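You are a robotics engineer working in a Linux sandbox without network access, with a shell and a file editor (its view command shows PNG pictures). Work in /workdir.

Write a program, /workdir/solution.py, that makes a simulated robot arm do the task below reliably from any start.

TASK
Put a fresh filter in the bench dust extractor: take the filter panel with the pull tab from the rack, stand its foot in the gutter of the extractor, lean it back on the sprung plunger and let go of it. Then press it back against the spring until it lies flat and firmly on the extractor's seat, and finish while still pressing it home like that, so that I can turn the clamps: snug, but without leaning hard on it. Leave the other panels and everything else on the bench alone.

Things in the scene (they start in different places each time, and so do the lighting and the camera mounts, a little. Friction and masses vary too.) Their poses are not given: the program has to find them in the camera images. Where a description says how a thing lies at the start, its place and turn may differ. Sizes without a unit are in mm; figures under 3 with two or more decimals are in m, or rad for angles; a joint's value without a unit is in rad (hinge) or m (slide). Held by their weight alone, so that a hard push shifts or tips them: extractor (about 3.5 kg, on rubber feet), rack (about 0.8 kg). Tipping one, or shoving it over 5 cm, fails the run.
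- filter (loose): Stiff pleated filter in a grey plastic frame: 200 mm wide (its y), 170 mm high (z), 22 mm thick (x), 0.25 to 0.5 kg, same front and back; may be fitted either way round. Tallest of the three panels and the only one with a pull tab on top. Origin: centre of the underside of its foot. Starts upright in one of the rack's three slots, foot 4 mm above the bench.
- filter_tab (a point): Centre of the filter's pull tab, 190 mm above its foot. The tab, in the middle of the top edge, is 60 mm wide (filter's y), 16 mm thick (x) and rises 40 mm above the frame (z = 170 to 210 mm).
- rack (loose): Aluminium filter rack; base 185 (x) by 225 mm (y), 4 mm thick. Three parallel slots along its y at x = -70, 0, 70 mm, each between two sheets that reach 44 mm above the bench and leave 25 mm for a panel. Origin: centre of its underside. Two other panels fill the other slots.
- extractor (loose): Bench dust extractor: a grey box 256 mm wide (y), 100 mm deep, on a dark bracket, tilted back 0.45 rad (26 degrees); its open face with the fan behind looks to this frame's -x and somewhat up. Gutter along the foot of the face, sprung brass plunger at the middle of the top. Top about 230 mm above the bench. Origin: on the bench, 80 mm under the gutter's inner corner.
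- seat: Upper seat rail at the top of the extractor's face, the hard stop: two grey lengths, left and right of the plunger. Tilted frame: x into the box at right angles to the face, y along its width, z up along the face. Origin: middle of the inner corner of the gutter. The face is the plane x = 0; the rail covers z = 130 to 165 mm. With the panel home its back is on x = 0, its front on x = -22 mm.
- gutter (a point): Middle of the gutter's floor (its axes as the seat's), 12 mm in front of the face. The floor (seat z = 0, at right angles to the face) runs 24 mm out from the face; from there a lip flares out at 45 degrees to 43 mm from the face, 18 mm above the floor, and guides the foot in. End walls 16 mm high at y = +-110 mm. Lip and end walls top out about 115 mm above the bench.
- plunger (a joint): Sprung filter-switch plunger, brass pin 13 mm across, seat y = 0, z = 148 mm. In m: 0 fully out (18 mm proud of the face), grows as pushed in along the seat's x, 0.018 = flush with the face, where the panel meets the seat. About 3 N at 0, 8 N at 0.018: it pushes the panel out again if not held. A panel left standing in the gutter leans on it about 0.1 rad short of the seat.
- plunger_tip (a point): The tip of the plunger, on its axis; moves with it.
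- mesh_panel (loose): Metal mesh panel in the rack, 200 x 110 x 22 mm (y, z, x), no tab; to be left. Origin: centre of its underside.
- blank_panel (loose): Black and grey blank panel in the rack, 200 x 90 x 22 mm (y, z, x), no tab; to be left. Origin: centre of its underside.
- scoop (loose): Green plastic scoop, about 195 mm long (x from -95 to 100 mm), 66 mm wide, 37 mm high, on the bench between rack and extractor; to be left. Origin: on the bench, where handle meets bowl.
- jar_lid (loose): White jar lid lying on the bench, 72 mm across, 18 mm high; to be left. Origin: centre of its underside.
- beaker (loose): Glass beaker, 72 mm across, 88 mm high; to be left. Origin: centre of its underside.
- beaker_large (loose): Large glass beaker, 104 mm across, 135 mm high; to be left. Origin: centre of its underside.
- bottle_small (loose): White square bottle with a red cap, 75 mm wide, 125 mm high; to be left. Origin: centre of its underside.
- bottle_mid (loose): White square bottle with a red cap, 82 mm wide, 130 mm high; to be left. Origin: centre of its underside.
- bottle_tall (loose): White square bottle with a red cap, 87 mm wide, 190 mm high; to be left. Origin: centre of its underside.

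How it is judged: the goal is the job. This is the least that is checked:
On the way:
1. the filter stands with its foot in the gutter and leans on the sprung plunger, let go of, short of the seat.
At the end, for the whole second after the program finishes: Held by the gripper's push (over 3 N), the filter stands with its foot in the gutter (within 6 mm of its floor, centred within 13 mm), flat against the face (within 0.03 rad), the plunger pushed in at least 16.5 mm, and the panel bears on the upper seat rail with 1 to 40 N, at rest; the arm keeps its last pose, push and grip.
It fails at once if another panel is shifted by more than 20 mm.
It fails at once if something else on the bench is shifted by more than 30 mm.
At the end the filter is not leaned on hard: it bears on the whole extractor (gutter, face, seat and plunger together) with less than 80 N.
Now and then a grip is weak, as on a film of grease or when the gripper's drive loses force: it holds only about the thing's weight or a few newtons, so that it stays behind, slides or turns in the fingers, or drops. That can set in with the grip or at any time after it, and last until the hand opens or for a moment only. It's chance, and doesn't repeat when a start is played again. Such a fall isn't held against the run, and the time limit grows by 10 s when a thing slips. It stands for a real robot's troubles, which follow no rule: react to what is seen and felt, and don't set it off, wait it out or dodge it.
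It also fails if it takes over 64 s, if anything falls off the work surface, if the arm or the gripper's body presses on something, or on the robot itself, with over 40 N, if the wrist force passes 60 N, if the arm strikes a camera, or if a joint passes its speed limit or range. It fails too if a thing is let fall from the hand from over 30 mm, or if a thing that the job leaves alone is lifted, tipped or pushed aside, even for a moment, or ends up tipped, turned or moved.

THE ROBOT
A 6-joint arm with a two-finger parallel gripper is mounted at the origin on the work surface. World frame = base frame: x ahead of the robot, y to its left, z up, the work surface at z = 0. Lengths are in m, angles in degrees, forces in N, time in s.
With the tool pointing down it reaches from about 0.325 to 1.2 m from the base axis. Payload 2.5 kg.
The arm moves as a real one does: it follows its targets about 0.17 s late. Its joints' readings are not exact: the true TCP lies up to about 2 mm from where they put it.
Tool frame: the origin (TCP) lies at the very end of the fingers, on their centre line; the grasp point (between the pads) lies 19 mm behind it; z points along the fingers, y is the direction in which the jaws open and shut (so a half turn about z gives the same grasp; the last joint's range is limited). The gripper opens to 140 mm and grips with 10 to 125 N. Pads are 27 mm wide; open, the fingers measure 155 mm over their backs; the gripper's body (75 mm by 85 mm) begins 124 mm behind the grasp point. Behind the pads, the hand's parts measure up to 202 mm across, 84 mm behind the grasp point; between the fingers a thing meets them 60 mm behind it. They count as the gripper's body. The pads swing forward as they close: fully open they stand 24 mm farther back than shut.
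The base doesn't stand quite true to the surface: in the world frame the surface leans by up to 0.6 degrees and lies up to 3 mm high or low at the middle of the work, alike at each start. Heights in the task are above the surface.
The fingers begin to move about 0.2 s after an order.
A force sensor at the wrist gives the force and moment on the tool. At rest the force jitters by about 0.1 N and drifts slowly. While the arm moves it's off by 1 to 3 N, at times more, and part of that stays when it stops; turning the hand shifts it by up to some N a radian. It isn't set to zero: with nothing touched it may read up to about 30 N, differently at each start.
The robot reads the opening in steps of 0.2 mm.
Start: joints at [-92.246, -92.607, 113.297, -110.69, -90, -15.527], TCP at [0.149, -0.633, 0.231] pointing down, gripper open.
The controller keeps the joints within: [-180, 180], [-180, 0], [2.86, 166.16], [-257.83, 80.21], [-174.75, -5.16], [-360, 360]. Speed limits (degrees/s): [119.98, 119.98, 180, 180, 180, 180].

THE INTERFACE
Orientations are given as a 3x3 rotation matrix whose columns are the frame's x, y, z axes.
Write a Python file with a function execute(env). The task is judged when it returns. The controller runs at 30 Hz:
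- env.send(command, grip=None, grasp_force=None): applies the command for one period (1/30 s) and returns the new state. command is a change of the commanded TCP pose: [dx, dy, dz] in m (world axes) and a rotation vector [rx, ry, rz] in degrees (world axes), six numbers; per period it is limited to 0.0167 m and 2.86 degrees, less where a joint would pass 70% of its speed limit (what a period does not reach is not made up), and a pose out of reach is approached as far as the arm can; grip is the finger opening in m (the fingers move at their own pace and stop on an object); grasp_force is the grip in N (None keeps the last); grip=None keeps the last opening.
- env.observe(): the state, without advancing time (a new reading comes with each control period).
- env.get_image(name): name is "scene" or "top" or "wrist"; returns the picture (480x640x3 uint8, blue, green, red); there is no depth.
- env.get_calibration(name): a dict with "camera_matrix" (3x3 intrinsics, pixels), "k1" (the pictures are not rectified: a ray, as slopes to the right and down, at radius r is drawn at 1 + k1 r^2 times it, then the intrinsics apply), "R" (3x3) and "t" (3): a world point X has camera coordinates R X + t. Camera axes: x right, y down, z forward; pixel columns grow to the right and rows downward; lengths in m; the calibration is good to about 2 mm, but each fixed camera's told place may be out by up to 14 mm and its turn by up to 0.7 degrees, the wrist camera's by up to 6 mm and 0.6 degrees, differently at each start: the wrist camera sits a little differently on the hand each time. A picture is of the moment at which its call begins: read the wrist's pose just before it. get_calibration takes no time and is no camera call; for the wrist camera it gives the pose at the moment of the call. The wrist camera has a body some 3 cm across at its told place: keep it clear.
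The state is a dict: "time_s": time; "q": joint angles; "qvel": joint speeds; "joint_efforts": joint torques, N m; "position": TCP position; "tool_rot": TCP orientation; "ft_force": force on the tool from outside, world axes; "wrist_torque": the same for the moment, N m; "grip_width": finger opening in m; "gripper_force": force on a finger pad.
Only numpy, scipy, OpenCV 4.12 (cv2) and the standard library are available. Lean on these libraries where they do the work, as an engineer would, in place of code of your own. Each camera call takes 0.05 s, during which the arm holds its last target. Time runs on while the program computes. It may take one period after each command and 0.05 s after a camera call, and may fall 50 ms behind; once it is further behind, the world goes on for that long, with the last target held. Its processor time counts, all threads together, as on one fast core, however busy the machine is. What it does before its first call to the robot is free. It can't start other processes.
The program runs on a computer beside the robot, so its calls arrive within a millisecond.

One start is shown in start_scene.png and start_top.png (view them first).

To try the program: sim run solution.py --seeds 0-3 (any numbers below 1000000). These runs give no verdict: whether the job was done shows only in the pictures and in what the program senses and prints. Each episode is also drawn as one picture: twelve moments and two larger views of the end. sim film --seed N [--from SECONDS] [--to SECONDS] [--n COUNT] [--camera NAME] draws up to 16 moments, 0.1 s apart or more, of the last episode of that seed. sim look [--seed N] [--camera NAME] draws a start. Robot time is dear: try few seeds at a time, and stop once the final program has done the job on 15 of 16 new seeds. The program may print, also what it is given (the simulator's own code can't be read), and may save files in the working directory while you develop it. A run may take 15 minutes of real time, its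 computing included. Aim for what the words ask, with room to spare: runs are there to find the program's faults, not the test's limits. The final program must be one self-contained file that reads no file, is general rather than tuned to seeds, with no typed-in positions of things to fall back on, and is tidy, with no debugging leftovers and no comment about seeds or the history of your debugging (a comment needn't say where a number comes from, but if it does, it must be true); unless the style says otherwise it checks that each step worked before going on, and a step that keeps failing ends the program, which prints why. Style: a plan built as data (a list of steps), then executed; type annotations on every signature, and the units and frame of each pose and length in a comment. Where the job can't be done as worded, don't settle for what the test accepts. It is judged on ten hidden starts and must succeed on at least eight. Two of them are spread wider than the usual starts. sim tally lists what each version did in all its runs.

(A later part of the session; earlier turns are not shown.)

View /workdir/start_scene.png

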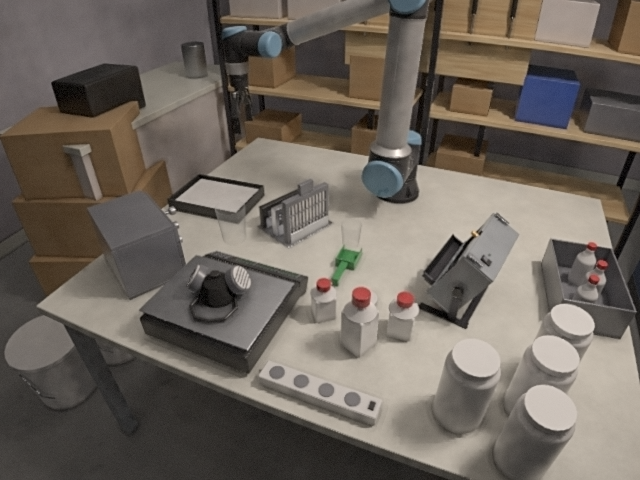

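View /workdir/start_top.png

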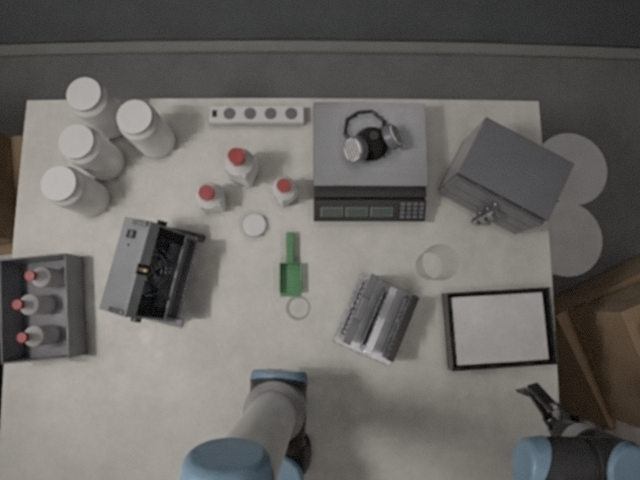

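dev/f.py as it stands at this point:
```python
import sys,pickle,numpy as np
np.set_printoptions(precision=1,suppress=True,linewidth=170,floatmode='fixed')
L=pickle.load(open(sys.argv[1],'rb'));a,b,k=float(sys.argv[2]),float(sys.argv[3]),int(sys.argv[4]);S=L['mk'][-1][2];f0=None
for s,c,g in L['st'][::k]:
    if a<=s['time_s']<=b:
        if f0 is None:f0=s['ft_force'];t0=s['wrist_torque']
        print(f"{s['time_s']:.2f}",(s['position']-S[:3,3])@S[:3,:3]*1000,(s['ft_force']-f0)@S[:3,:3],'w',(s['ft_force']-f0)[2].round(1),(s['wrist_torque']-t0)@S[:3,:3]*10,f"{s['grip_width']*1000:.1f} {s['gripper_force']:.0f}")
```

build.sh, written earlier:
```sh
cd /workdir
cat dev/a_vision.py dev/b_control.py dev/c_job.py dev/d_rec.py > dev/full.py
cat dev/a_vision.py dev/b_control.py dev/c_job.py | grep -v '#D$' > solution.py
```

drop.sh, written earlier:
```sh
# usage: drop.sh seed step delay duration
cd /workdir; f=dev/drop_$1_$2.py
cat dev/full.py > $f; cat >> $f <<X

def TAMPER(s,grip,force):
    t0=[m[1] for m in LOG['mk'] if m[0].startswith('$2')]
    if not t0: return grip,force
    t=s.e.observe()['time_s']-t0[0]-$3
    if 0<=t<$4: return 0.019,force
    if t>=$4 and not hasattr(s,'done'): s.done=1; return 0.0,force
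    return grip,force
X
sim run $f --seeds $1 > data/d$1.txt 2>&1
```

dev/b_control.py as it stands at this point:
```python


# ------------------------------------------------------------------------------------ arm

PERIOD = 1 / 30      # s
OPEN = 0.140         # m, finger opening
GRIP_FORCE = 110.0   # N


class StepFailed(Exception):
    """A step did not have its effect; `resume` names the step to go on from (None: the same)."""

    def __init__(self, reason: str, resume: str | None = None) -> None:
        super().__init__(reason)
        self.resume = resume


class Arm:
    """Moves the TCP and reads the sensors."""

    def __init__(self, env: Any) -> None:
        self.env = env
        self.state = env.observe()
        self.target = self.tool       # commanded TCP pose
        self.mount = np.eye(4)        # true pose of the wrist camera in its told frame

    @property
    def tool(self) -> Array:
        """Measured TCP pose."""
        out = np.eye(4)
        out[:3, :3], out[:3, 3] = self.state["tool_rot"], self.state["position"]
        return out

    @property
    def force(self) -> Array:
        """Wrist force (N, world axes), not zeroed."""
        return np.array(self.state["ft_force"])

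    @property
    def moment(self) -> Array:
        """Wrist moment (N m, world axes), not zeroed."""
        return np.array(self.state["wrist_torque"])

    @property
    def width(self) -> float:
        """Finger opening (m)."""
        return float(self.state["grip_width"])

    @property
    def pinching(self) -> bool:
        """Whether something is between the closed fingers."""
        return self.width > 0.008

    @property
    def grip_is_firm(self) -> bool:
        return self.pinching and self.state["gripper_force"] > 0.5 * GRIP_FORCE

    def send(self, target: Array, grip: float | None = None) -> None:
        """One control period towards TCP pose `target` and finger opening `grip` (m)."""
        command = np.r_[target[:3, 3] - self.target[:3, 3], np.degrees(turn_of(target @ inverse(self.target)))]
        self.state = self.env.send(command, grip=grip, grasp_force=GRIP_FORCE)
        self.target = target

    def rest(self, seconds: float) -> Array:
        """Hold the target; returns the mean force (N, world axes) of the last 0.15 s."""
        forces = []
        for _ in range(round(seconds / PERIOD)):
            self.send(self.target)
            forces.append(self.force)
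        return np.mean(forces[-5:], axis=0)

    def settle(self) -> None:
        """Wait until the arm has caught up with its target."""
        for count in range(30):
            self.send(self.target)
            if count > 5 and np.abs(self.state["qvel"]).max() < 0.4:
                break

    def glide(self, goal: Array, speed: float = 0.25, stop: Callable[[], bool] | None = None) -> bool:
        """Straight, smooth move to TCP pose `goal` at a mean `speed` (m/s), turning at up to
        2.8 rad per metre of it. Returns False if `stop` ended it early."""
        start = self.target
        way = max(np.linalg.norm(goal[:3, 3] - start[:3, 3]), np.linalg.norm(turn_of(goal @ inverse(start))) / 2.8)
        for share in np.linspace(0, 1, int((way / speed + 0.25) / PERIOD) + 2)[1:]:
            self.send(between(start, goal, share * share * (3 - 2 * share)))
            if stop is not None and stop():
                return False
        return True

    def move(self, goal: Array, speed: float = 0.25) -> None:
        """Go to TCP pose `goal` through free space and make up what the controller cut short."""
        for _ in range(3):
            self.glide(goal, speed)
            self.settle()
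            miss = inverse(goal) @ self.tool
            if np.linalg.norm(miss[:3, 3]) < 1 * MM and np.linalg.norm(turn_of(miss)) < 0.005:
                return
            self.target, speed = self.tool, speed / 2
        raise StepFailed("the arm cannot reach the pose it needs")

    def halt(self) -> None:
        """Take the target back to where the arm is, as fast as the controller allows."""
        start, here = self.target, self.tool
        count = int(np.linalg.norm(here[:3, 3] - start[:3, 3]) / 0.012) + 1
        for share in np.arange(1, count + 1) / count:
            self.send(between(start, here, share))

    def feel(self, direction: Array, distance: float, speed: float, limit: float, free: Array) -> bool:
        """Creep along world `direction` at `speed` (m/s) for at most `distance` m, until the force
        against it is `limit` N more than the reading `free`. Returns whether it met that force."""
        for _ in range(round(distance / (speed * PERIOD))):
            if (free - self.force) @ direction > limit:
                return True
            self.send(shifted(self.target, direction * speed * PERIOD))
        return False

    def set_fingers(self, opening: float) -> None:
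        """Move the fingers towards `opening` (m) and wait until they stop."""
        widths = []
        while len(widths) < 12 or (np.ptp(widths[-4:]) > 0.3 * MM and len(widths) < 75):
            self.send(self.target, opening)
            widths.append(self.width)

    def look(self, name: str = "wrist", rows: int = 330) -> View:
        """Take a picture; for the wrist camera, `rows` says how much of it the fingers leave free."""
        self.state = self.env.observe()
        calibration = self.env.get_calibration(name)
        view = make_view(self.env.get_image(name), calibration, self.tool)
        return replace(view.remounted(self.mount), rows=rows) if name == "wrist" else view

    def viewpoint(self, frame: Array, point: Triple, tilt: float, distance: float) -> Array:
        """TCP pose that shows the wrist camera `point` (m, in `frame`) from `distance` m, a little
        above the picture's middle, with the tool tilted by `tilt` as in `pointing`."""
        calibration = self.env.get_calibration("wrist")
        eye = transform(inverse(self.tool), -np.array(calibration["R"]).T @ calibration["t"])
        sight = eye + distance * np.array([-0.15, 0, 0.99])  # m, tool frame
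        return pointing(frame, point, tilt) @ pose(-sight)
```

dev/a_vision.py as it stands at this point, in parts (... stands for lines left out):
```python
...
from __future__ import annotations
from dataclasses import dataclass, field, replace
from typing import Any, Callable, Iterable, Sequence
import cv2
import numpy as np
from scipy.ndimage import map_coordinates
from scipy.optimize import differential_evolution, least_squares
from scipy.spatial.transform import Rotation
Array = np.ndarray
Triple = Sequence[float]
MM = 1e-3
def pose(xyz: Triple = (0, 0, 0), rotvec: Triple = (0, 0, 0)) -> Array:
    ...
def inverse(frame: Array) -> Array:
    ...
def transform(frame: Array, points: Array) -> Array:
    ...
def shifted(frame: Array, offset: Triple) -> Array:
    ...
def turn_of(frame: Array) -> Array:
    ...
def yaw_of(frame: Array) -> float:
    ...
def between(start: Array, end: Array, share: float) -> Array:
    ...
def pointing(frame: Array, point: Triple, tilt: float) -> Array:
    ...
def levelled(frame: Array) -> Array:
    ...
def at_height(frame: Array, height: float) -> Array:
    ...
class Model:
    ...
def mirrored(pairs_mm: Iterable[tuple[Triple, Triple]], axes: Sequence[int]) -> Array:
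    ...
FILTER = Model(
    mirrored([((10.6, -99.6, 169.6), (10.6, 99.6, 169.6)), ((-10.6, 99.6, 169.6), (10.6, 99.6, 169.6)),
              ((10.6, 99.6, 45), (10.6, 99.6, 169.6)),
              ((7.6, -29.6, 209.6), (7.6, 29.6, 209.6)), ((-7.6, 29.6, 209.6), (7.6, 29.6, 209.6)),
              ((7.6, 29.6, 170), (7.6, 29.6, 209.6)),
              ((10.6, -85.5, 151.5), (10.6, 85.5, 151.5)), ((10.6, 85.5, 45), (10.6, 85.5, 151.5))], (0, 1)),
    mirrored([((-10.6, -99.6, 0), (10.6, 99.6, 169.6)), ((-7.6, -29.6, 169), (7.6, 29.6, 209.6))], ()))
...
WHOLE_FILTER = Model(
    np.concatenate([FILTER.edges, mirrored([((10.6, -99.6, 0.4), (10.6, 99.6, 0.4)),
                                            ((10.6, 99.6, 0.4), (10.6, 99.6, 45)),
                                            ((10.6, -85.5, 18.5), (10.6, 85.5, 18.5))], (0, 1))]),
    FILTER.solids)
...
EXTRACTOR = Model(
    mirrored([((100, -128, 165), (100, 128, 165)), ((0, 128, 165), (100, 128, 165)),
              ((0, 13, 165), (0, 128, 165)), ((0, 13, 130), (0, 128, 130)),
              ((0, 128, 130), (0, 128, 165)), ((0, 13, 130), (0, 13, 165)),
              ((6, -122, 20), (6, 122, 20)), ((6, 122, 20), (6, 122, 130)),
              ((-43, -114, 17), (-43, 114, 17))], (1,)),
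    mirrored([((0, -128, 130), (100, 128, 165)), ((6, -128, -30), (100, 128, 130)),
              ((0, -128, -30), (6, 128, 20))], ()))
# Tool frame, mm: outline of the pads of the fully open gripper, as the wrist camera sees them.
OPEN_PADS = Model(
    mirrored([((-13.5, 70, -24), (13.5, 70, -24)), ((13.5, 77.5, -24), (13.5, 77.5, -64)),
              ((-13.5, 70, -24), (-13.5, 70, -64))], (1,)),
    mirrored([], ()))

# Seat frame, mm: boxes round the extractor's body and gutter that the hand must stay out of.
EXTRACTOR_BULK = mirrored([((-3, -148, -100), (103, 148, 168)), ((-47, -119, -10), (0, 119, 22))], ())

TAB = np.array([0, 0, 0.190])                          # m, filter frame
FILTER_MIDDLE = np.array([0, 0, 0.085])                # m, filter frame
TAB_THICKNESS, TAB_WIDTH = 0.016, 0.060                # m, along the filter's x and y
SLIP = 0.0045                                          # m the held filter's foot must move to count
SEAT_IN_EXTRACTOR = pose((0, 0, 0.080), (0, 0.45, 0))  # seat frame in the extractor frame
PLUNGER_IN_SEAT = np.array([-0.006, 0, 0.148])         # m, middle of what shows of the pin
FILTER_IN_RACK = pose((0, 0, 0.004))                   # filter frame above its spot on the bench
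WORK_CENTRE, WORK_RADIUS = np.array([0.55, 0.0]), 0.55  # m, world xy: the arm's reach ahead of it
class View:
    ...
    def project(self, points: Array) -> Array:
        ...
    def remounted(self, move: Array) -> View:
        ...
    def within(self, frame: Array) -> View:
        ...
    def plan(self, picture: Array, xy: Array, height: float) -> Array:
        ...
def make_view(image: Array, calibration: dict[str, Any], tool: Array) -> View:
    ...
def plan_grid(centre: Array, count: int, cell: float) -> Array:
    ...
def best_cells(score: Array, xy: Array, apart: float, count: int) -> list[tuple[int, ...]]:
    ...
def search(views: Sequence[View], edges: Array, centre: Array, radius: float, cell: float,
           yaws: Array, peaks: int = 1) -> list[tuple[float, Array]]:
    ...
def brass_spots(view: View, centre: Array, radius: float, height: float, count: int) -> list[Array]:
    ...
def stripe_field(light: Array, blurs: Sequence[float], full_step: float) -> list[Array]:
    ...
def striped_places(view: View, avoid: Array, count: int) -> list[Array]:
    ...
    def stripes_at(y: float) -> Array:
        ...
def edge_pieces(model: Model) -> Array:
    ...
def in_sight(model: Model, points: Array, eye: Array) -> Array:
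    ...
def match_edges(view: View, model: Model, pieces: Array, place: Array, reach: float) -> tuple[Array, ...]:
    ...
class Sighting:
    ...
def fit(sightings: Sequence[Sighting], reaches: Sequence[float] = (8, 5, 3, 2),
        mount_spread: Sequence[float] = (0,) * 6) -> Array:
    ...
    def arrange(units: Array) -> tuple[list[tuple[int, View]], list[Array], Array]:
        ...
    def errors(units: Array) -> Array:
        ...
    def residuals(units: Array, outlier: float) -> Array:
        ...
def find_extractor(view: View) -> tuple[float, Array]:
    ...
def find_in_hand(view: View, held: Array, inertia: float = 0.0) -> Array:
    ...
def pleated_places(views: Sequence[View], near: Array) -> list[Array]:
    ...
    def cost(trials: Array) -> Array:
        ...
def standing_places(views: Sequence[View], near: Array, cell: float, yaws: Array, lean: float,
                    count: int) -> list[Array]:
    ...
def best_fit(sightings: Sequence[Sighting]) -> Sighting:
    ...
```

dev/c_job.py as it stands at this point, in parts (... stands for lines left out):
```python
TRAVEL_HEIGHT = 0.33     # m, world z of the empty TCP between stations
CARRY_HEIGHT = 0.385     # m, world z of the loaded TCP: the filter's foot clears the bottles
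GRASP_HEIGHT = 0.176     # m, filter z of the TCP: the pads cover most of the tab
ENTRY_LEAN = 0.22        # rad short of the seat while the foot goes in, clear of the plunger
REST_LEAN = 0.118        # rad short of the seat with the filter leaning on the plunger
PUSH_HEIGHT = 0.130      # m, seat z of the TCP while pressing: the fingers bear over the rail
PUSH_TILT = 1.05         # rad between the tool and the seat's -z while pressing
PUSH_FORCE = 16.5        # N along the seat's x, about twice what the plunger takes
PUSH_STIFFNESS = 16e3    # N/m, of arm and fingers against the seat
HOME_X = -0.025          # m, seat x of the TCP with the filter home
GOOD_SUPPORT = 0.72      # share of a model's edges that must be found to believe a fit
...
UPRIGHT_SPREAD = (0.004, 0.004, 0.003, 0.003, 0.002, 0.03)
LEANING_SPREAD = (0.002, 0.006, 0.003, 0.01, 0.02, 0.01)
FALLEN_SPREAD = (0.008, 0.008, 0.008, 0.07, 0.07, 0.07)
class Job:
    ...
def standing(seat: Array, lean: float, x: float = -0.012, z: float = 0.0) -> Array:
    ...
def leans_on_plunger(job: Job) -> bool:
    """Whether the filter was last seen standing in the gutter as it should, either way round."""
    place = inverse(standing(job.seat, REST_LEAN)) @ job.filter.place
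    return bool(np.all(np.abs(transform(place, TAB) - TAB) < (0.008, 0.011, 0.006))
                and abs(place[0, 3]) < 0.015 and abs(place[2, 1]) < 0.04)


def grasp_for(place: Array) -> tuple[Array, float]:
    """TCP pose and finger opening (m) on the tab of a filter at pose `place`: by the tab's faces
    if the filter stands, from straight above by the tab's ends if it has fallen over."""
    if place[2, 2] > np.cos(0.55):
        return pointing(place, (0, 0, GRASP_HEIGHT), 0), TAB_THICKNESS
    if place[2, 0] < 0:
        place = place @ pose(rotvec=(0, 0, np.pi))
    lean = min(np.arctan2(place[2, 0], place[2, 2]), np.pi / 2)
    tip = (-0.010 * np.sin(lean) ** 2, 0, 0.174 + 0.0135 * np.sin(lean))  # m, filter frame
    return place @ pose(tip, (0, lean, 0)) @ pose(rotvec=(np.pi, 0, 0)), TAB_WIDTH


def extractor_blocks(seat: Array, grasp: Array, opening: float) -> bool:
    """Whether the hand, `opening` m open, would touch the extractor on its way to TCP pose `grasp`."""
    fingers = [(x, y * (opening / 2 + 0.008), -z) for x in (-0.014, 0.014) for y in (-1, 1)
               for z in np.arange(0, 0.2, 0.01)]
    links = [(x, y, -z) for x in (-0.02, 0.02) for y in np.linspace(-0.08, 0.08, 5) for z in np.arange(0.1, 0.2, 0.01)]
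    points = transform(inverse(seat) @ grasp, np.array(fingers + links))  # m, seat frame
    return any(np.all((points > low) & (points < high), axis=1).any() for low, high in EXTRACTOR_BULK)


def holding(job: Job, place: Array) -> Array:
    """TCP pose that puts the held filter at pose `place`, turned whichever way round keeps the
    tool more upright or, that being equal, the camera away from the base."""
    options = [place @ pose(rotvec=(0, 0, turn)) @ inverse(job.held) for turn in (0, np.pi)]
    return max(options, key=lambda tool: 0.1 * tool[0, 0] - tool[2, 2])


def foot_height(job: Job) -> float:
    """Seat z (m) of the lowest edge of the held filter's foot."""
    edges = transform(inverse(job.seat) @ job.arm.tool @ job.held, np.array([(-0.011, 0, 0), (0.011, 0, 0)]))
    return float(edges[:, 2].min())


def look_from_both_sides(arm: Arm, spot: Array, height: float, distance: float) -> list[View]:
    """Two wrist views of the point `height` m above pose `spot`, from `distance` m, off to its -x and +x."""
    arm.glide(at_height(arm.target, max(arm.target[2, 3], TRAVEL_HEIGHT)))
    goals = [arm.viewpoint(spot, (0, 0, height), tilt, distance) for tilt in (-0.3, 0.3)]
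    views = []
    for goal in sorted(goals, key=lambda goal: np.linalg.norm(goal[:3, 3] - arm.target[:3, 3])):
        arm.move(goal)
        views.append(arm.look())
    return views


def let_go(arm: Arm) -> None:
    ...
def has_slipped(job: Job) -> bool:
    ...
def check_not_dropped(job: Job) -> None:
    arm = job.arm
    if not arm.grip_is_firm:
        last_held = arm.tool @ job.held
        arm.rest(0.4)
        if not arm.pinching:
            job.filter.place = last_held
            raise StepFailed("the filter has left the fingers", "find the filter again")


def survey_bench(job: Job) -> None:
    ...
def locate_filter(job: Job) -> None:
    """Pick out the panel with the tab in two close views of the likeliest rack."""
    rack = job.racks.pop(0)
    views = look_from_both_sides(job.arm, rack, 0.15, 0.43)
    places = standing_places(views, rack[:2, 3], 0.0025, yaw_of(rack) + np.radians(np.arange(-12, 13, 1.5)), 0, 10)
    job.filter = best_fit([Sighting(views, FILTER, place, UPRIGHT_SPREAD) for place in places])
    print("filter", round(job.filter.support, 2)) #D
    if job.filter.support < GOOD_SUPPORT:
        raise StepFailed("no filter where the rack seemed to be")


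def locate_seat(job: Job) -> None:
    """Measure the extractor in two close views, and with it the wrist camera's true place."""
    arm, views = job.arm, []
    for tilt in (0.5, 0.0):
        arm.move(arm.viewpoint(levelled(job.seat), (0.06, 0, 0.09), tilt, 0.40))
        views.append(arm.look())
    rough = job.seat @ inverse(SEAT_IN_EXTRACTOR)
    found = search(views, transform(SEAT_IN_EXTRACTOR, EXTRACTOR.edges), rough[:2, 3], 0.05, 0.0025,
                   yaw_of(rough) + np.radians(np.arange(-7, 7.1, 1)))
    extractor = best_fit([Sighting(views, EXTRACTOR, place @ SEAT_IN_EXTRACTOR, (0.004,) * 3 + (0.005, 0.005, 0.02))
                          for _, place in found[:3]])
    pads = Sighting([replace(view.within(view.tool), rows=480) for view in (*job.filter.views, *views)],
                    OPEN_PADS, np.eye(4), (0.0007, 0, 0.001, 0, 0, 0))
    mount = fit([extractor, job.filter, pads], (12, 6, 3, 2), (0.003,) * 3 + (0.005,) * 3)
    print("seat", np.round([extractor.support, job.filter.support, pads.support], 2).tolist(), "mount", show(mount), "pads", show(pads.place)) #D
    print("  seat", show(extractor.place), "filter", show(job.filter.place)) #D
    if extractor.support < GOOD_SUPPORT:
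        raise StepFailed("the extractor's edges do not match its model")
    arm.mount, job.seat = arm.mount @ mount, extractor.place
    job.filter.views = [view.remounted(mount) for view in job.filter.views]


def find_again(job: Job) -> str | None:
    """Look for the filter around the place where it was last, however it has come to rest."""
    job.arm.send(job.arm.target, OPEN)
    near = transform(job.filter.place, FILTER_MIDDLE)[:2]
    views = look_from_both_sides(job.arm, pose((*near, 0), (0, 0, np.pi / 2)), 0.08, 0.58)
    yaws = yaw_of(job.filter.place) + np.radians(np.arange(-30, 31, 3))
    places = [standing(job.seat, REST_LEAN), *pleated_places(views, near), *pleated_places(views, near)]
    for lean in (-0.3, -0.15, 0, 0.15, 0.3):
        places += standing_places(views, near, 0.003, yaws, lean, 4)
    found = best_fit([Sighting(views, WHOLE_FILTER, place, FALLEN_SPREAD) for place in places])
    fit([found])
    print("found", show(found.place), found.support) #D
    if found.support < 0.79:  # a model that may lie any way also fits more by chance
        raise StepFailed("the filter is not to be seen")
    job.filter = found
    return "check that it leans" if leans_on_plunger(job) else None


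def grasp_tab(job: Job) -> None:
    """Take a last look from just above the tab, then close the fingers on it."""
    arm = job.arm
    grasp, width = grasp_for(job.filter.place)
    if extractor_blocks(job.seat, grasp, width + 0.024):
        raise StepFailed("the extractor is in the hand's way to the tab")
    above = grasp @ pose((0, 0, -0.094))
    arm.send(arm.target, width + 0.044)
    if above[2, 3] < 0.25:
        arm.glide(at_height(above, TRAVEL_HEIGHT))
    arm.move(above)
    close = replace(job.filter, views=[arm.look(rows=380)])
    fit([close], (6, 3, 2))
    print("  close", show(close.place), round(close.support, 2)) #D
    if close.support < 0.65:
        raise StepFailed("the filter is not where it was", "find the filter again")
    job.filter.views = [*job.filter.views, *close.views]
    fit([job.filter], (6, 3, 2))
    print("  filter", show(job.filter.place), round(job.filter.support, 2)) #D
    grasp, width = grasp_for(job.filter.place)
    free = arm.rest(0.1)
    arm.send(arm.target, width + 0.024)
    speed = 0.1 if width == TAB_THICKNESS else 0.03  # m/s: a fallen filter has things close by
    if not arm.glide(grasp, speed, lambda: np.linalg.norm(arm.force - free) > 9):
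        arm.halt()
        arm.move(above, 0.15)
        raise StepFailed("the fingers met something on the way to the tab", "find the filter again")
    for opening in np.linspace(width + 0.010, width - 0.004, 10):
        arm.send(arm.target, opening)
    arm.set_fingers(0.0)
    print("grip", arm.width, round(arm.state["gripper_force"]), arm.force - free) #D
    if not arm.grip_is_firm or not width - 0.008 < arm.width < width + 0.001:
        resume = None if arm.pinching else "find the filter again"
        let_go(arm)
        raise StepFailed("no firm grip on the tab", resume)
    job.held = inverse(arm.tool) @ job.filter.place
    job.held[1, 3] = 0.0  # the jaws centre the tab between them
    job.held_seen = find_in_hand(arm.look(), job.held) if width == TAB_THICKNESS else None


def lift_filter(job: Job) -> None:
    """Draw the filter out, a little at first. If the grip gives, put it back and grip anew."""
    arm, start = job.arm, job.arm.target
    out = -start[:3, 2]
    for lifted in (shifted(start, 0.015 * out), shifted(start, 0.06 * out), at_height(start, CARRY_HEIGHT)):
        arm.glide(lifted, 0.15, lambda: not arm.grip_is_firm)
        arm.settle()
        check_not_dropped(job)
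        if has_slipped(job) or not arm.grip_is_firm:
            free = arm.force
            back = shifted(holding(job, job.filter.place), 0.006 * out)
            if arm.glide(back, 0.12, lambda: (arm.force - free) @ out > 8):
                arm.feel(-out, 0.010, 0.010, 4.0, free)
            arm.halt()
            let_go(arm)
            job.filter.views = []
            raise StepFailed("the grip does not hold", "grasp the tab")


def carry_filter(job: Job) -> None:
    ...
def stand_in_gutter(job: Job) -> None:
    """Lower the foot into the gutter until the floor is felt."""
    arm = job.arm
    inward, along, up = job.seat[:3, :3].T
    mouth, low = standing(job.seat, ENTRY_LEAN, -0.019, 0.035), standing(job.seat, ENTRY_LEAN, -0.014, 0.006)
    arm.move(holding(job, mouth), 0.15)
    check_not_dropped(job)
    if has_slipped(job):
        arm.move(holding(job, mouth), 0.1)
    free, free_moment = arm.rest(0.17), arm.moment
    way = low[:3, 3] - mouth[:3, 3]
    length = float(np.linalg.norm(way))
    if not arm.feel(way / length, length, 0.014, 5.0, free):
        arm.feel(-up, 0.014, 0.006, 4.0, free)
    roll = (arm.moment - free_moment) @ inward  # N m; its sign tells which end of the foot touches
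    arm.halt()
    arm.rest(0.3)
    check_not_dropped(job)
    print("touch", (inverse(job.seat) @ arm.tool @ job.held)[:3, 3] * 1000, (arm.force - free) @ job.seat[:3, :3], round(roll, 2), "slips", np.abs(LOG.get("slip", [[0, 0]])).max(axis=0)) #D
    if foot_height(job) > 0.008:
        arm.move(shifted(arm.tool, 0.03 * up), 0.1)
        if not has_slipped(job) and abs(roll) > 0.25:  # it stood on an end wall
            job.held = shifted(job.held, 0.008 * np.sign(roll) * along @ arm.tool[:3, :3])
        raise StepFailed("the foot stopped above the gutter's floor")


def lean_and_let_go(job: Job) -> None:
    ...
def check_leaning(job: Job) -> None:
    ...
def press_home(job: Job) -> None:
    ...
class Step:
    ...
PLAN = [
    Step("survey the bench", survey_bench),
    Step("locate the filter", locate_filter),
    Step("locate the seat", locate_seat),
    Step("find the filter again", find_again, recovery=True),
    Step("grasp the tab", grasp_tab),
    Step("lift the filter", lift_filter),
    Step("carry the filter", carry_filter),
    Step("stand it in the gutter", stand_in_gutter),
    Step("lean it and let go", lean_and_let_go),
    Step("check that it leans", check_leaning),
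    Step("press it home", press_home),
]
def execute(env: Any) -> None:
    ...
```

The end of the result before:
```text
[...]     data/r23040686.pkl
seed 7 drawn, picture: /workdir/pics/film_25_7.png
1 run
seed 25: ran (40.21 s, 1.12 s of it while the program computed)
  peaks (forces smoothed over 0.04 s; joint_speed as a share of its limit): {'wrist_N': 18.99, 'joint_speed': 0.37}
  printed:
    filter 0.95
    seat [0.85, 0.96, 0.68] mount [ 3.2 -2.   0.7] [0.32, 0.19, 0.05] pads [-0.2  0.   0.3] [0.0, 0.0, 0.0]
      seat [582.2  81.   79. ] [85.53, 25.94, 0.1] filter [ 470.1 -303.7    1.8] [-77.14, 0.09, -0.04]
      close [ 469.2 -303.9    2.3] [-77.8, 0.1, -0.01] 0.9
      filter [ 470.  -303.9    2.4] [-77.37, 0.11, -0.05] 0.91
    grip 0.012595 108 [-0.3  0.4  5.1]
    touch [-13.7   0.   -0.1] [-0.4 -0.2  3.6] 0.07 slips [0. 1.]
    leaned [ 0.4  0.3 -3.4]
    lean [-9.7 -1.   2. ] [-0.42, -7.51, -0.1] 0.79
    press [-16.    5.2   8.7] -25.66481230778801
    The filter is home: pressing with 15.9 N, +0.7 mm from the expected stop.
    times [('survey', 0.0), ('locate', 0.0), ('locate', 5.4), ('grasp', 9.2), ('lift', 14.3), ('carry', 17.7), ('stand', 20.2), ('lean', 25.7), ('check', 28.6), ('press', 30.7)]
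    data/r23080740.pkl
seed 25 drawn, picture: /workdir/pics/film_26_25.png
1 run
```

```bash
cd /workdir; python3 dev/f.py data/r23109538.pkl 14.2 16.0 1 | cut -d']' -f2-; python3 dev/f.py data/r23067724.pkl 23.4 25 2;  python3 - <<'E'
import pickle,cv2,numpy as np
a=pickle.load(open('/workdir/data/r23109538.pkl','rb'));b=pickle.load(open('/workdir/data/r23040686.pkl','rb'))
cv2.imwrite('/workdir/m.png',np.vstack([np.hstack([x[3] for x in a['im'][-2:]]),np.hstack([x[3] for x in b['im'][-2:]])]))
for f in ('r23080740','r22742514','r21861627'):
    L=pickle.load(open(f'/workdir/data/{f}.pkl','rb'));t=L['mk'][-1][1]+2;S=[s for s,_,_ in L['st'] if s['time_s']>t];F=S[-1]['ft_force']-S[0]['ft_force'];M=S[-1]['wrist_torque']-S[0]['wrist_torque'];k=np.cross(S[0]['tool_rot'][:,2],F);print(M@k/(k@k))
E
```

View /workdir/m.png

```text
 [0.0 0.0 0.0] w 0.0 [0.0 0.0 0.0] 40.1 0
 [ 0.1 -0.2 -0.1] w -0.1 [-0.1  0.0 -0.1] 34.1 0
 [ 0.2 -0.2  0.1] w -0.0 [-0.1  0.0 -0.0] 26.3 0
 [ 0.1 -0.1  0.2] w 0.2 [-0.1 -0.1 -0.0] 23.1 0
 [ 0.1 -0.2  0.1] w 0.1 [-0.0  0.0  0.1] 21.5 0
 [ 0.2 -0.1  0.1] w 0.0 [-0.1  0.0  0.1] 19.9 0
 [ 0.0 -0.2  0.1] w 0.1 [-0.1  0.0 -0.0] 18.3 0
 [ 0.0 -0.2  0.0] w 0.0 [-0.1  0.1  0.0] 16.9 0
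 [ 0.3 -0.8 -0.6] w -0.6 [-1.0  0.8 -1.8] 15.6 12
 [-1.0 -0.9  2.1] w 2.3 [-1.9  0.8 -0.5] 14.9 36
 [-0.8 -0.4  2.7] w 2.8 [ 0.2 -1.3  0.1] 14.2 58
 [-1.9 -1.8  3.7] w 4.2 [-5.1  2.4 -2.3] 12.6 108
 [-1.6 -0.4  4.0] w 4.3 [-0.0 -0.6  0.0] 12.6 108
 [-1.7 -1.1  3.7] w 4.1 [-3.0 -0.3 -0.2] 12.6 108
 [-1.7 -0.3  4.2] w 4.6 [-1.1 -0.6  0.3] 12.6 108
 [ 0.4 -0.3 -1.1] w -1.2 [-1.2  0.4 -0.6] 13.5 78
 [-1.3 -1.5  1.1] w 1.5 [-4.4  2.8 -2.2] 14.7 41
 [-1.0 -1.4  0.7] w 1.0 [-3.7  2.6 -1.9] 14.9 34
 [-1.2 -1.3  1.0] w 1.4 [-3.5  2.4 -1.7] 15.1 32
 [-1.2 -1.2  1.1] w 1.5 [-3.5  2.3 -1.6] 15.1 32
 [-1.2 -1.3  1.1] w 1.5 [-3.4  2.2 -1.6] 15.1 32
 [-1.1 -1.2  1.1] w 1.5 [-3.4  2.2 -1.5] 15.1 32
 [-1.1 -1.2  1.1] w 1.5 [-3.4  2.1 -1.6] 15.1 32
 [-1.1 -1.1  1.2] w 1.6 [-3.4  2.3 -1.5] 15.1 32
 [-1.3 -1.2  1.1] w 1.5 [-3.3  2.2 -1.7] 15.1 32
 [-1.1 -1.2  1.1] w 1.5 [-3.4  2.2 -1.6] 15.1 32
 [-1.2 -1.3  1.0] w 1.4 [-3.4  2.2 -1.6] 15.1 32
 [ 0.2 -0.3 -0.1] w -0.2 [-0.0 -0.1 -0.0] 20.8 0
 [ 0.2 -0.2  0.0] w -0.1 [-0.1 -0.1 -0.0] 29.1 0
 [ 0.1 -0.2 -0.0] w -0.0 [-0.1 -0.0 -0.1] 37.3 0
 [ 0.0 -0.1  0.2] w 0.1 [-0.0 -0.0 -0.1] 43.3 0
 [ 0.1 -0.0  0.1] w 0.1 [-0.1 -0.0  0.0] 44.0 0
 [ 0.1 -0.1  0.1] w 0.1 [-0.1 -0.0 -0.2] 44.0 0
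 [-0.0 -0.1  0.1] w 0.1 [-0.1  0.0 -0.1] 44.0 0
 [0.1 0.0 0.1] w 0.0 [-0.1 -0.1  0.1] 44.0 0
 [ 0.0 -0.1  0.0] w 0.0 [ 0.0 -0.1 -0.1] 44.0 0
 [ 0.2 -0.0  0.0] w -0.1 [-0.1 -0.2 -0.1] 44.0 0
 [ 0.3  0.0 -0.1] w -0.2 [-0.1  0.0 -0.0] 44.0 0
 [ 0.3 -0.0 -0.1] w -0.2 [-0.0 -0.1 -0.0] 44.0 0
 [ 0.2 -0.2  0.0] w -0.1 [-0.1  0.1  0.0] 44.0 0
 [ 0.8 -0.1  0.0] w -0.3 [-0.0  0.1 -0.0] 44.0 0
 [ 0.7 -0.2 -0.5] w -0.7 [-0.0 -0.0  0.0] 44.0 0
 [ 0.6 -0.2 -0.6] w -0.8 [-0.0  0.1 -0.1] 44.0 0
 [ 0.4 -0.6  0.1] w -0.0 [-0.1 -0.0 -0.0] 44.0 0
 [ 0.4 -0.9 -0.1] w -0.2 [-0.1  0.0 -0.1] 44.0 0
 [-0.4 -0.6 -0.4] w -0.2 [-0.1  0.0 -0.0] 44.0 0
 [-0.3 -0.2 -0.8] w -0.6 [-0.2  0.0 -0.1] 44.0 0
 [-0.4 -1.1 -2.0] w -1.6 [-0.2  0.1 -0.0] 44.0 0
 [-0.7 -0.4 -0.7] w -0.3 [-0.0 -0.0 -0.1] 44.0 0
 [-0.5  0.3 -0.8] w -0.5 [-0.1  0.1  0.0] 44.0 0
 [-0.6 -0.4 -0.1] w 0.2 [-0.1 -0.0 -0.2] 44.0 0
 [-0.9 -0.8 -0.1] w 0.3 [-0.1  0.0 -0.1] 44.0 0
 [-0.2 -0.4 -0.2] w -0.1 [-0.1  0.1 -0.1] 44.0 0
 [-0.4  0.2 -1.2] w -0.9 [-0.1 -0.1 -0.1] 44.0 0
 [-0.2 -0.3 -0.3] w -0.2 [-0.1 -0.1 -0.0] 44.0 0
23.43 [-56.3  13.0 204.5] [0.0 0.0 0.0] w 0.0 [0.0 0.0 0.0] 12.6 107
23.49 [-56.2  13.0 203.6] [ 0.1 -0.1  0.3] w 0.2 [-0.0 -0.0  0.0] 12.6 107
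23.56 [-56.0  13.0 202.7] [ 0.2 -1.0 -0.1] w -0.1 [-0.0  0.0  0.0] 12.6 107
23.62 [-55.9  13.0 201.8] [ 0.2 -0.4 -0.2] w -0.2 [-0.0  0.0  0.1] 12.6 107
23.69 [-55.7  13.0 200.8] [ 0.1 -0.4  0.0] w -0.0 [ 0.0 -0.0  0.0] 12.6 107
23.76 [-55.5  13.0 199.9] [ 0.2 -0.5  0.1] w -0.0 [ 0.1 -0.1 -0.0] 12.6 107
23.82 [-55.4  13.0 199.0] [ 0.2 -0.3  0.3] w 0.2 [-0.1  0.0  0.1] 12.6 107
23.89 [-55.2  13.0 198.1] [-0.2 -0.5  0.6] w 0.6 [-0.1 -0.2  0.0] 12.6 107
23.96 [-55.1  13.0 197.2] [ 0.0 -0.1 -0.0] w -0.0 [-0.1 -0.1 -0.1] 12.6 107
24.02 [-54.9  13.0 196.3] [ 0.1 -0.2 -0.1] w -0.1 [-0.1 -0.0  0.0] 12.6 107
24.09 [-54.8  13.0 195.3] [ 0.2 -0.5 -0.2] w -0.3 [ 0.1  0.1 -0.0] 12.6 107
24.16 [-54.6  13.0 194.4] [ 0.3 -0.1 -0.4] w -0.5 [-0.0  0.0  0.1] 12.6 107
24.23 [-54.5  13.0 193.5] [ 0.4 -0.5  0.2] w -0.0 [-0.1 -0.0  0.0] 12.6 107
24.29 [-54.3  13.0 192.6] [ 0.2 -0.3  0.2] w 0.1 [-0.1 -0.0 -0.0] 12.6 107
24.36 [-54.1  13.0 191.6] [-0.1 -0.1  0.2] w 0.2 [-0.1 -0.0  0.0] 12.6 107
24.43 [-54.0  13.0 190.7] [ 0.0 -0.3  0.4] w 0.4 [-0.0  0.2 -0.0] 12.6 107
24.49 [-53.8  13.0 189.8] [ 0.4 -0.3  0.1] w -0.1 [-0.0  0.0 -0.0] 12.6 107
24.56 [-53.7  13.0 188.9] [ 0.2 -0.5  0.4] w 0.3 [ 0.0 -0.0 -0.0] 12.6 107
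24.62 [-53.5  13.0 188.0] [-0.0 -0.1  0.2] w 0.2 [ 0.0 -0.0  0.1] 12.6 107
24.69 [-53.4  13.0 187.1] [-0.1 -0.6  1.6] w 1.5 [-0.7 -0.5 -0.1] 12.6 107
24.76 [-53.3  12.8 186.4] [-0.6 -1.8  5.2] w 4.9 [-2.6 -0.5 -0.4] 12.6 108
24.82 [-53.2  12.5 185.9] [-1.3 -2.6  7.7] w 7.5 [-4.0 -0.4 -1.0] 12.6 108
24.89 [-53.2  12.5 186.0] [-1.3 -1.7  6.1] w 6.1 [-1.3  0.3 -0.1] 12.6 108
24.96 [-53.1  12.6 186.3] [-0.8 -1.5  5.1] w 4.9 [-1.0 -0.1  0.1] 12.6 108
0.3607456162955326
0.3539135205404037
0.36491188794515594
```

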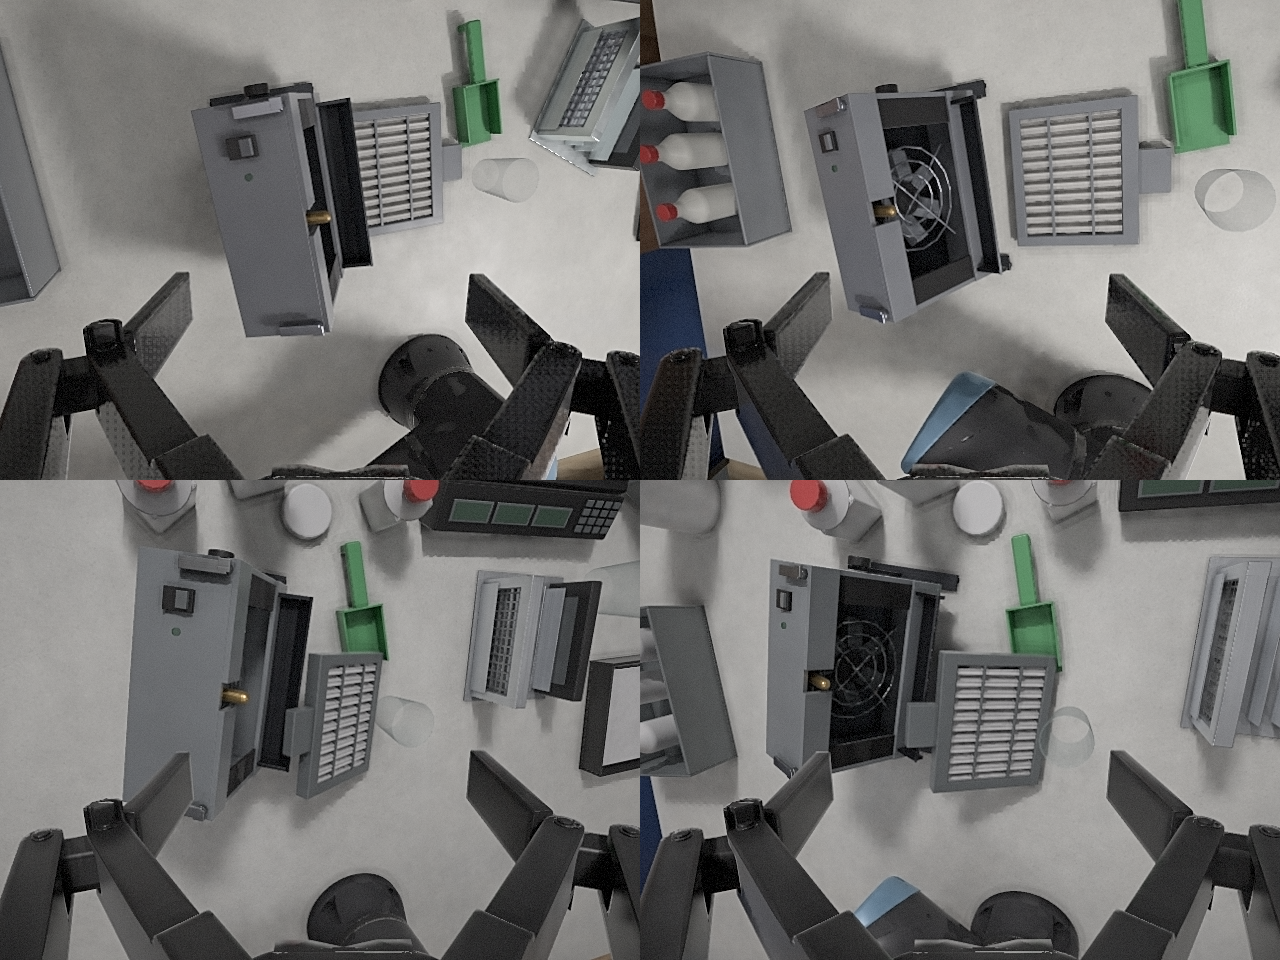

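```bash
cd /workdir; python3 - <<'E'
def sub(s,a,b):
    assert a in s,a
    return s.replace(a,b)
s=open('dev/b_control.py').read()
a=s.index("    @property\n    def moment");b=s.index("    @property\n    def width");s=s[:a]+s[b:]
s=sub(s,"    def send(self",'''    def moment_about(self, point: Array) -> Array:
        """Moment (N m, world axes) of the wrist reading about world `point` (m), not zeroed."""
        return self.state["wrist_torque"] + np.cross(transform(self.tool, SENSOR) - point, self.force)

    def send(self''')
s=sub(s,"> 0.5 * GRIP_FORCE","> 0.75 * GRIP_FORCE")
s=sub(s,"GRIP_FORCE = 110.0   # N","GRIP_FORCE = 110.0   # N\nSENSOR = np.array([0, 0, -0.36])  # m, tool frame: the point about which the wrist moment is read")
open('dev/b_control.py','w').write(s)
s=open('dev/a_vision.py').read()
s=sub(s,"((-47, -119, -10), (0, 119, 22))","((-45, -117, -10), (0, 117, 20))")
open('dev/a_vision.py','w').write(s)
s=open('dev/c_job.py').read()
s=sub(s,"free, free_moment = arm.rest(0.17), arm.moment","free, foot = arm.rest(0.17), low[:3, 3]\n    free_moment = arm.moment_about(foot)")
s=sub(s,"(arm.moment - free_moment)","(arm.moment_about(foot) - free_moment)")
s=sub(s,"way = low[:3, 3] - mouth","way = foot - mouth")
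a=s.index("def look_from_both_sides");b=s.index("    views = []\n    for goal in sorted")
s=s[:a]+'''def look_at(arm: Arm, spot: Array, tilts: Sequence[float], distance: float) -> list[View]:
    """Wrist views of the level pose `spot` from `distance` m, one for each tool tilt (rad)."""
    arm.glide(at_height(arm.target, max(arm.target[2, 3], TRAVEL_HEIGHT)))
    goals = [arm.viewpoint(spot, (0, 0, 0), tilt, distance) for tilt in tilts]
'''+s[b:]
s=sub(s,"    arm.glide(at_height(arm.target, max(arm.target[2, 3], TRAVEL_HEIGHT)))\n","    if arm.target[2, 3] < TRAVEL_HEIGHT - 0.04:\n        arm.glide(at_height(arm.target, TRAVEL_HEIGHT))\n")
s=sub(s,"look_from_both_sides(job.arm, rack, 0.15, 0.43)","look_at(job.arm, at_height(rack, 0.15), (-0.3, 0.3), 0.43)")
s=sub(s,"look_from_both_sides(job.arm, pose((*near, 0), (0, 0, np.pi / 2)), 0.08, 0.58)","look_at(job.arm, pose((*near, 0.08), (0, 0, yaw_of(job.seat))), (-0.05, 0.5), 0.58)")
s=sub(s,'''    arm, views = job.arm, []
    for tilt in (0.5, 0.0):
        arm.move(arm.viewpoint(levelled(job.seat), (0.06, 0, 0.09), tilt, 0.40))
        views.append(arm.look())
''','''    arm = job.arm
    views = look_at(arm, levelled(job.seat) @ pose((0.06, 0, 0.09)), (0.5, 0.0), 0.40)
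''')
a=s.index("def grasp_for");b=s.index("def extractor_blocks");c=s.index("def holding(")
s=s[:a]+s[b:c]+'''def grasp_for(job: Job) -> tuple[Array, float]:
    """TCP pose on the filter's tab and the tab's size (m) between the jaws: by its faces if the
    filter stands, from straight above by its ends if the filter has fallen over."""
    place = job.filter.place
    if place[2, 2] > np.cos(0.55):
        grasp, width = pointing(place, (0, 0, GRASP_HEIGHT), 0), TAB_THICKNESS
    else:
        if place[2, 0] < 0:
            place = place @ pose(rotvec=(0, 0, np.pi))
        lean = min(np.arctan2(place[2, 0], place[2, 2]), np.pi / 2)
        tip = (-0.010 * np.sin(lean) ** 2, 0, 0.174 + 0.0135 * np.sin(lean))  # m, filter frame
        grasp, width = place @ pose(tip, (0, lean, 0)) @ pose(rotvec=(np.pi, 0, 0)), TAB_WIDTH
    for short in (0, 0.005, 0.010):  # m less deep
        if not extractor_blocks(job.seat, grasp @ pose((0, 0, -short)), width + 0.024):
            return grasp @ pose((0, 0, -short)), width
    raise StepFailed("the extractor is in the hand's way to the tab")


'''+s[c:]
s=sub(s,'''    if extractor_blocks(job.seat, grasp, width + 0.024):
        raise StepFailed("the extractor is in the hand's way to the tab")
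    above''','    above').replace("grasp_for(job.filter.place)","grasp_for(job)")
open('dev/c_job.py','w').write(s)
E
sh dev/build.sh
sed 's/^    job.held_seen = find_in_hand(arm.look(), job.held) if.*/&\n    job.held[0, 3] += 0.013/' dev/full.py > dev/aside.py
sim run dev/aside.py --seeds 14 > data/d14.txt 2>&1 & sh dev/drop.sh 8 stand 0.1 0.3 & sh dev/drop.sh 7 carry 1.3 0.3 & sh dev/drop.sh 15 stand 1.6 0.3 & wait; cat data/d{14,8,7,15}.txt
```

```text
seed 14: ran (49.68 s, 1.26 s of it while the program computed)
  peaks (forces smoothed over 0.04 s; joint_speed as a share of its limit): {'wrist_N': 19.57, 'joint_speed': 0.42}
  printed:
    filter 0.9
    seat [0.88, 0.92, 0.64] mount [-1.7 -2.2  0.3] [0.25, 0.1, -0.02] pads [-0.2  0.  -0.4] [0.0, 0.0, 0.0]
      seat [608.2 277.4  78. ] [102.4, 25.77, 0.24] filter [ 408.9 -281.9    1.8] [66.06, -0.0, -0.03]
      close [ 407.6 -280.7    0.7] [66.3, -0.01, -0.06] 0.91
      filter [ 409.2 -281.6    2.2] [66.22, -0.03, -0.05] 0.9
    grip 0.012595 108 [-0.6 -0.   5. ]
    At 20.0 s, could not lift the filter: the grip does not hold.
      close [ 411.9 -282.5    3. ] [65.45, -0.07, -0.03] 0.79
      filter [ 411.9 -282.5    3. ] [65.45, -0.07, -0.03] 0.79
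    grip 0.012595 108 [-1.5 -0.6  5.4]
    The filter has slipped: its foot is 8 mm lower, 31 mm aside.
    touch [-13.7   0.1   3.5] [-0.8 -0.9  3.9] 0.22 slips [31.2  7.6]
    leaned [ 0.3  0.8 -1.8]
    lean [-10.5   0.7   1.9] [-0.33, -7.34, 0.13] 0.83
    press [-15.9   6.8   9. ] -25.832605664368387
    The filter is home: pressing with 15.9 N, +0.8 mm from the expected stop.
    times [('survey', 0.0), ('locate', 0.0), ('locate', 4.7), ('grasp', 9.2), ('lift', 15.0), ('grasp', 20.0), ('lift', 22.8), ('carry', 26.1), ('stand', 29.4), ('lean', 35.4), ('check', 38.2), ('press', 40.3)]
    data/r23329548.pkl
seed 14 drawn, picture: /workdir/pics/film_30_14.png
1 run
seed 8: stopped at 64.00 s: out of time (64.0 s, 3.9 s of it while the program computed)
  peaks (forces smoothed over 0.04 s; joint_speed as a share of its limit): {'wrist_N': 31.92, 'joint_speed': 0.58}
  printed:
    filter 0.93
    seat [0.87, 0.91, 0.68] mount [ 1.6 -1.8  1.9] [-0.16, -0.08, -0.03] pads [-0.1  0.   0.3] [0.0, 0.0, 0.0]
      seat [395.1 219.   79.1] [99.8, 26.12, -0.01] filter [ 523.8 -315.3    1.1] [66.41, -0.01, -0.02]
      close [ 523.4 -315.5    2.1] [65.98, -0.03, -0.03] 0.98
      filter [ 523.7 -315.4    1.3] [66.27, -0.01, -0.05] 0.91
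    grip 0.012595 108 [0.  0.2 4.4]
    At 22.9 s, could not stand it in the gutter: the filter has left the fingers.
    found [399.5 174.9   3.4] [99.0, -89.37, -3.09] 0.7935483870967742
      close [398.5 174.3   6.7] [13.9, -89.42, 81.9] 0.83
      filter [399.5 174.7   4.1] [55.81, -88.56, 39.66] 0.77
    grip 0.055189 107 [-6.6  3.8 27.7]
    touch [-13.4   0.4   5.8] [ 2.8 -0.5  2.2] 0.39 slips [1.7 1. ]
    leaned [-1.4  0.6 -1.4]
    lean [-11.1  -0.5   0.9] [-0.19, -6.7, 0.19] 0.76
    times [('survey', 0.0), ('locate', 0.0), ('locate', 4.7), ('grasp', 9.2), ('lift', 14.7), ('carry', 18.1), ('stand', 21.3), ('find', 22.9), ('grasp', 25.8), ('lift', 37.0), ('carry', 41.5), ('stand', 49.1), ('lean', 53.6), ('check', 56.4), ('press', 59.5)]
    data/r23366786.pkl
seed 8 drawn, picture: /workdir/pics/film_31_8.png
1 run
seed 7: stopped at 74.00 s: out of time (74.0 s, 3.44 s of it while the program computed)
  peaks (forces smoothed over 0.04 s; joint_speed as a share of its limit): {'wrist_N': 9.68, 'joint_speed': 0.53}
  printed:
    filter 0.91
    seat [0.82, 0.92, 0.72] mount [1.2 0.1 1.3] [0.31, -0.03, 0.18] pads [-0.   0.  -0.5] [0.0, 0.0, 0.0]
      seat [480.5 159.4  78.6] [81.06, 25.81, 0.48] filter [ 516.9 -303.6    2.4] [87.63, 0.03, 0.1]
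      close [ 516.7 -303.7    2.3] [87.5, 0.04, 0.13] 0.88
      filter [ 516.7 -303.8    2.3] [87.53, 0.06, 0.14] 0.91
    grip 0.012595 108 [-0.2 -0.2  4.5]
    The filter has slipped: its foot is 7 mm lower, -1 mm aside.
    At 21.8 s, could not lift the filter: the grip does not hold.
      close [ 516.2 -303.2    2.2] [87.66, 0.07, 0.16] 0.82
      filter [ 516.2 -303.2    2.2] [87.66, 0.07, 0.16] 0.82
    grip 0.012595 108 [ 0.1 -0.2  4.2]
    At 30.2 s, could not carry the filter: the filter has left the fingers.
    found [408.2 -18.4   6. ] [-95.09, -53.13, 0.08] 0.8670520231213873
      close [407.9 -18.3   7. ] [-95.24, -53.46, 0.12] 0.87
      filter [408.  -18.4   6.8] [-95.2, -53.47, 0.13] 0.86
    grip 0.05954 8 [ 0.2 -0.7 -0.2]
    At 44.9 s, could not grasp the tab: no firm grip on the tab.
      close [408.3 -20.7   8.1] [-94.62, -54.34, -0.41] 0.91
      filter [408.2 -18.8   7. ] [-95.15, -53.43, 0.14] 0.87
    grip 0.054502 110 [-1.4 -4.   6.1]
    touch [-13.6   0.1   3.8] [0.3 0.4 3.5] -0.45 slips [1. 7.]
    leaned [ 0.1 -0.4 -3.3]
    lean [-11.7  -0.6   1.2] [-0.29, -7.06, -0.13] 0.87
    times [('survey', 0.0), ('locate', 0.0), ('locate', 5.0), ('grasp', 9.1), ('lift', 14.3), ('grasp', 21.8), ('lift', 24.6), ('carry', 27.9), ('find', 30.2), ('grasp', 32.7), ('grasp', 44.9), ('lift', 51.2), ('carry', 55.0), ('stand', 57.8), ('lean', 62.6), ('check', 65.5), ('press', 68.5)]
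    data/r23426319.pkl
seed 7 drawn, picture: /workdir/pics/film_29_7.png
1 run
seed 15: ran (44.41 s, 1.09 s of it while the program computed)
  peaks (forces smoothed over 0.04 s; joint_speed as a share of its limit): {'wrist_N': 20.82, 'joint_speed': 0.4}
  printed:
    filter 0.78
    seat [0.93, 0.91, 0.68] mount [5.1 0.3 3.9] [0.15, 0.09, 0.2] pads [ 0.1  0.  -0.2] [0.0, 0.0, 0.0]
      seat [580.7 312.8  79.7] [74.51, 26.28, 0.41] filter [ 469.1 -155.4    0.9] [87.28, -0.04, 0.13]
      close [ 469.5 -156.1    2.4] [87.09, -0.04, 0.15] 0.88
      filter [ 469.  -155.3    1.4] [87.32, -0.09, 0.19] 0.89
    grip 0.012595 108 [-0.  -0.1  4.8]
    touch [-17.2  -0.4  30.9] [-0.4  2.   9. ] -0.26 slips [0. 1.]
    The filter has slipped: its foot is 24 mm lower, 10 mm aside.
    At 24.4 s, could not stand it in the gutter: the foot stopped above the gutter's floor.
    touch [-14.   -0.2  -2.1] [-1.4 -0.2  3.2] 0.39 slips [ 9.9 24.4]
    leaned [-1.4  0.1  0.8]
    lean [-9.6 -7.3  0.6] [-0.23, -7.42, 0.5] 0.87
    press [-17.5   6.4   9.1] -24.914443926959407
    The filter is home: pressing with 17.4 N, -0.1 mm from the expected stop.
    times [('survey', 0.0), ('locate', 0.0), ('locate', 5.1), ('grasp', 9.3), ('lift', 14.7), ('carry', 18.0), ('stand', 21.0), ('stand', 24.4), ('lean', 29.8), ('check', 32.7), ('press', 34.8)]
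    data/r23318701.pkl
seed 15 drawn, picture: /workdir/pics/film_28_15.png
1 run
```

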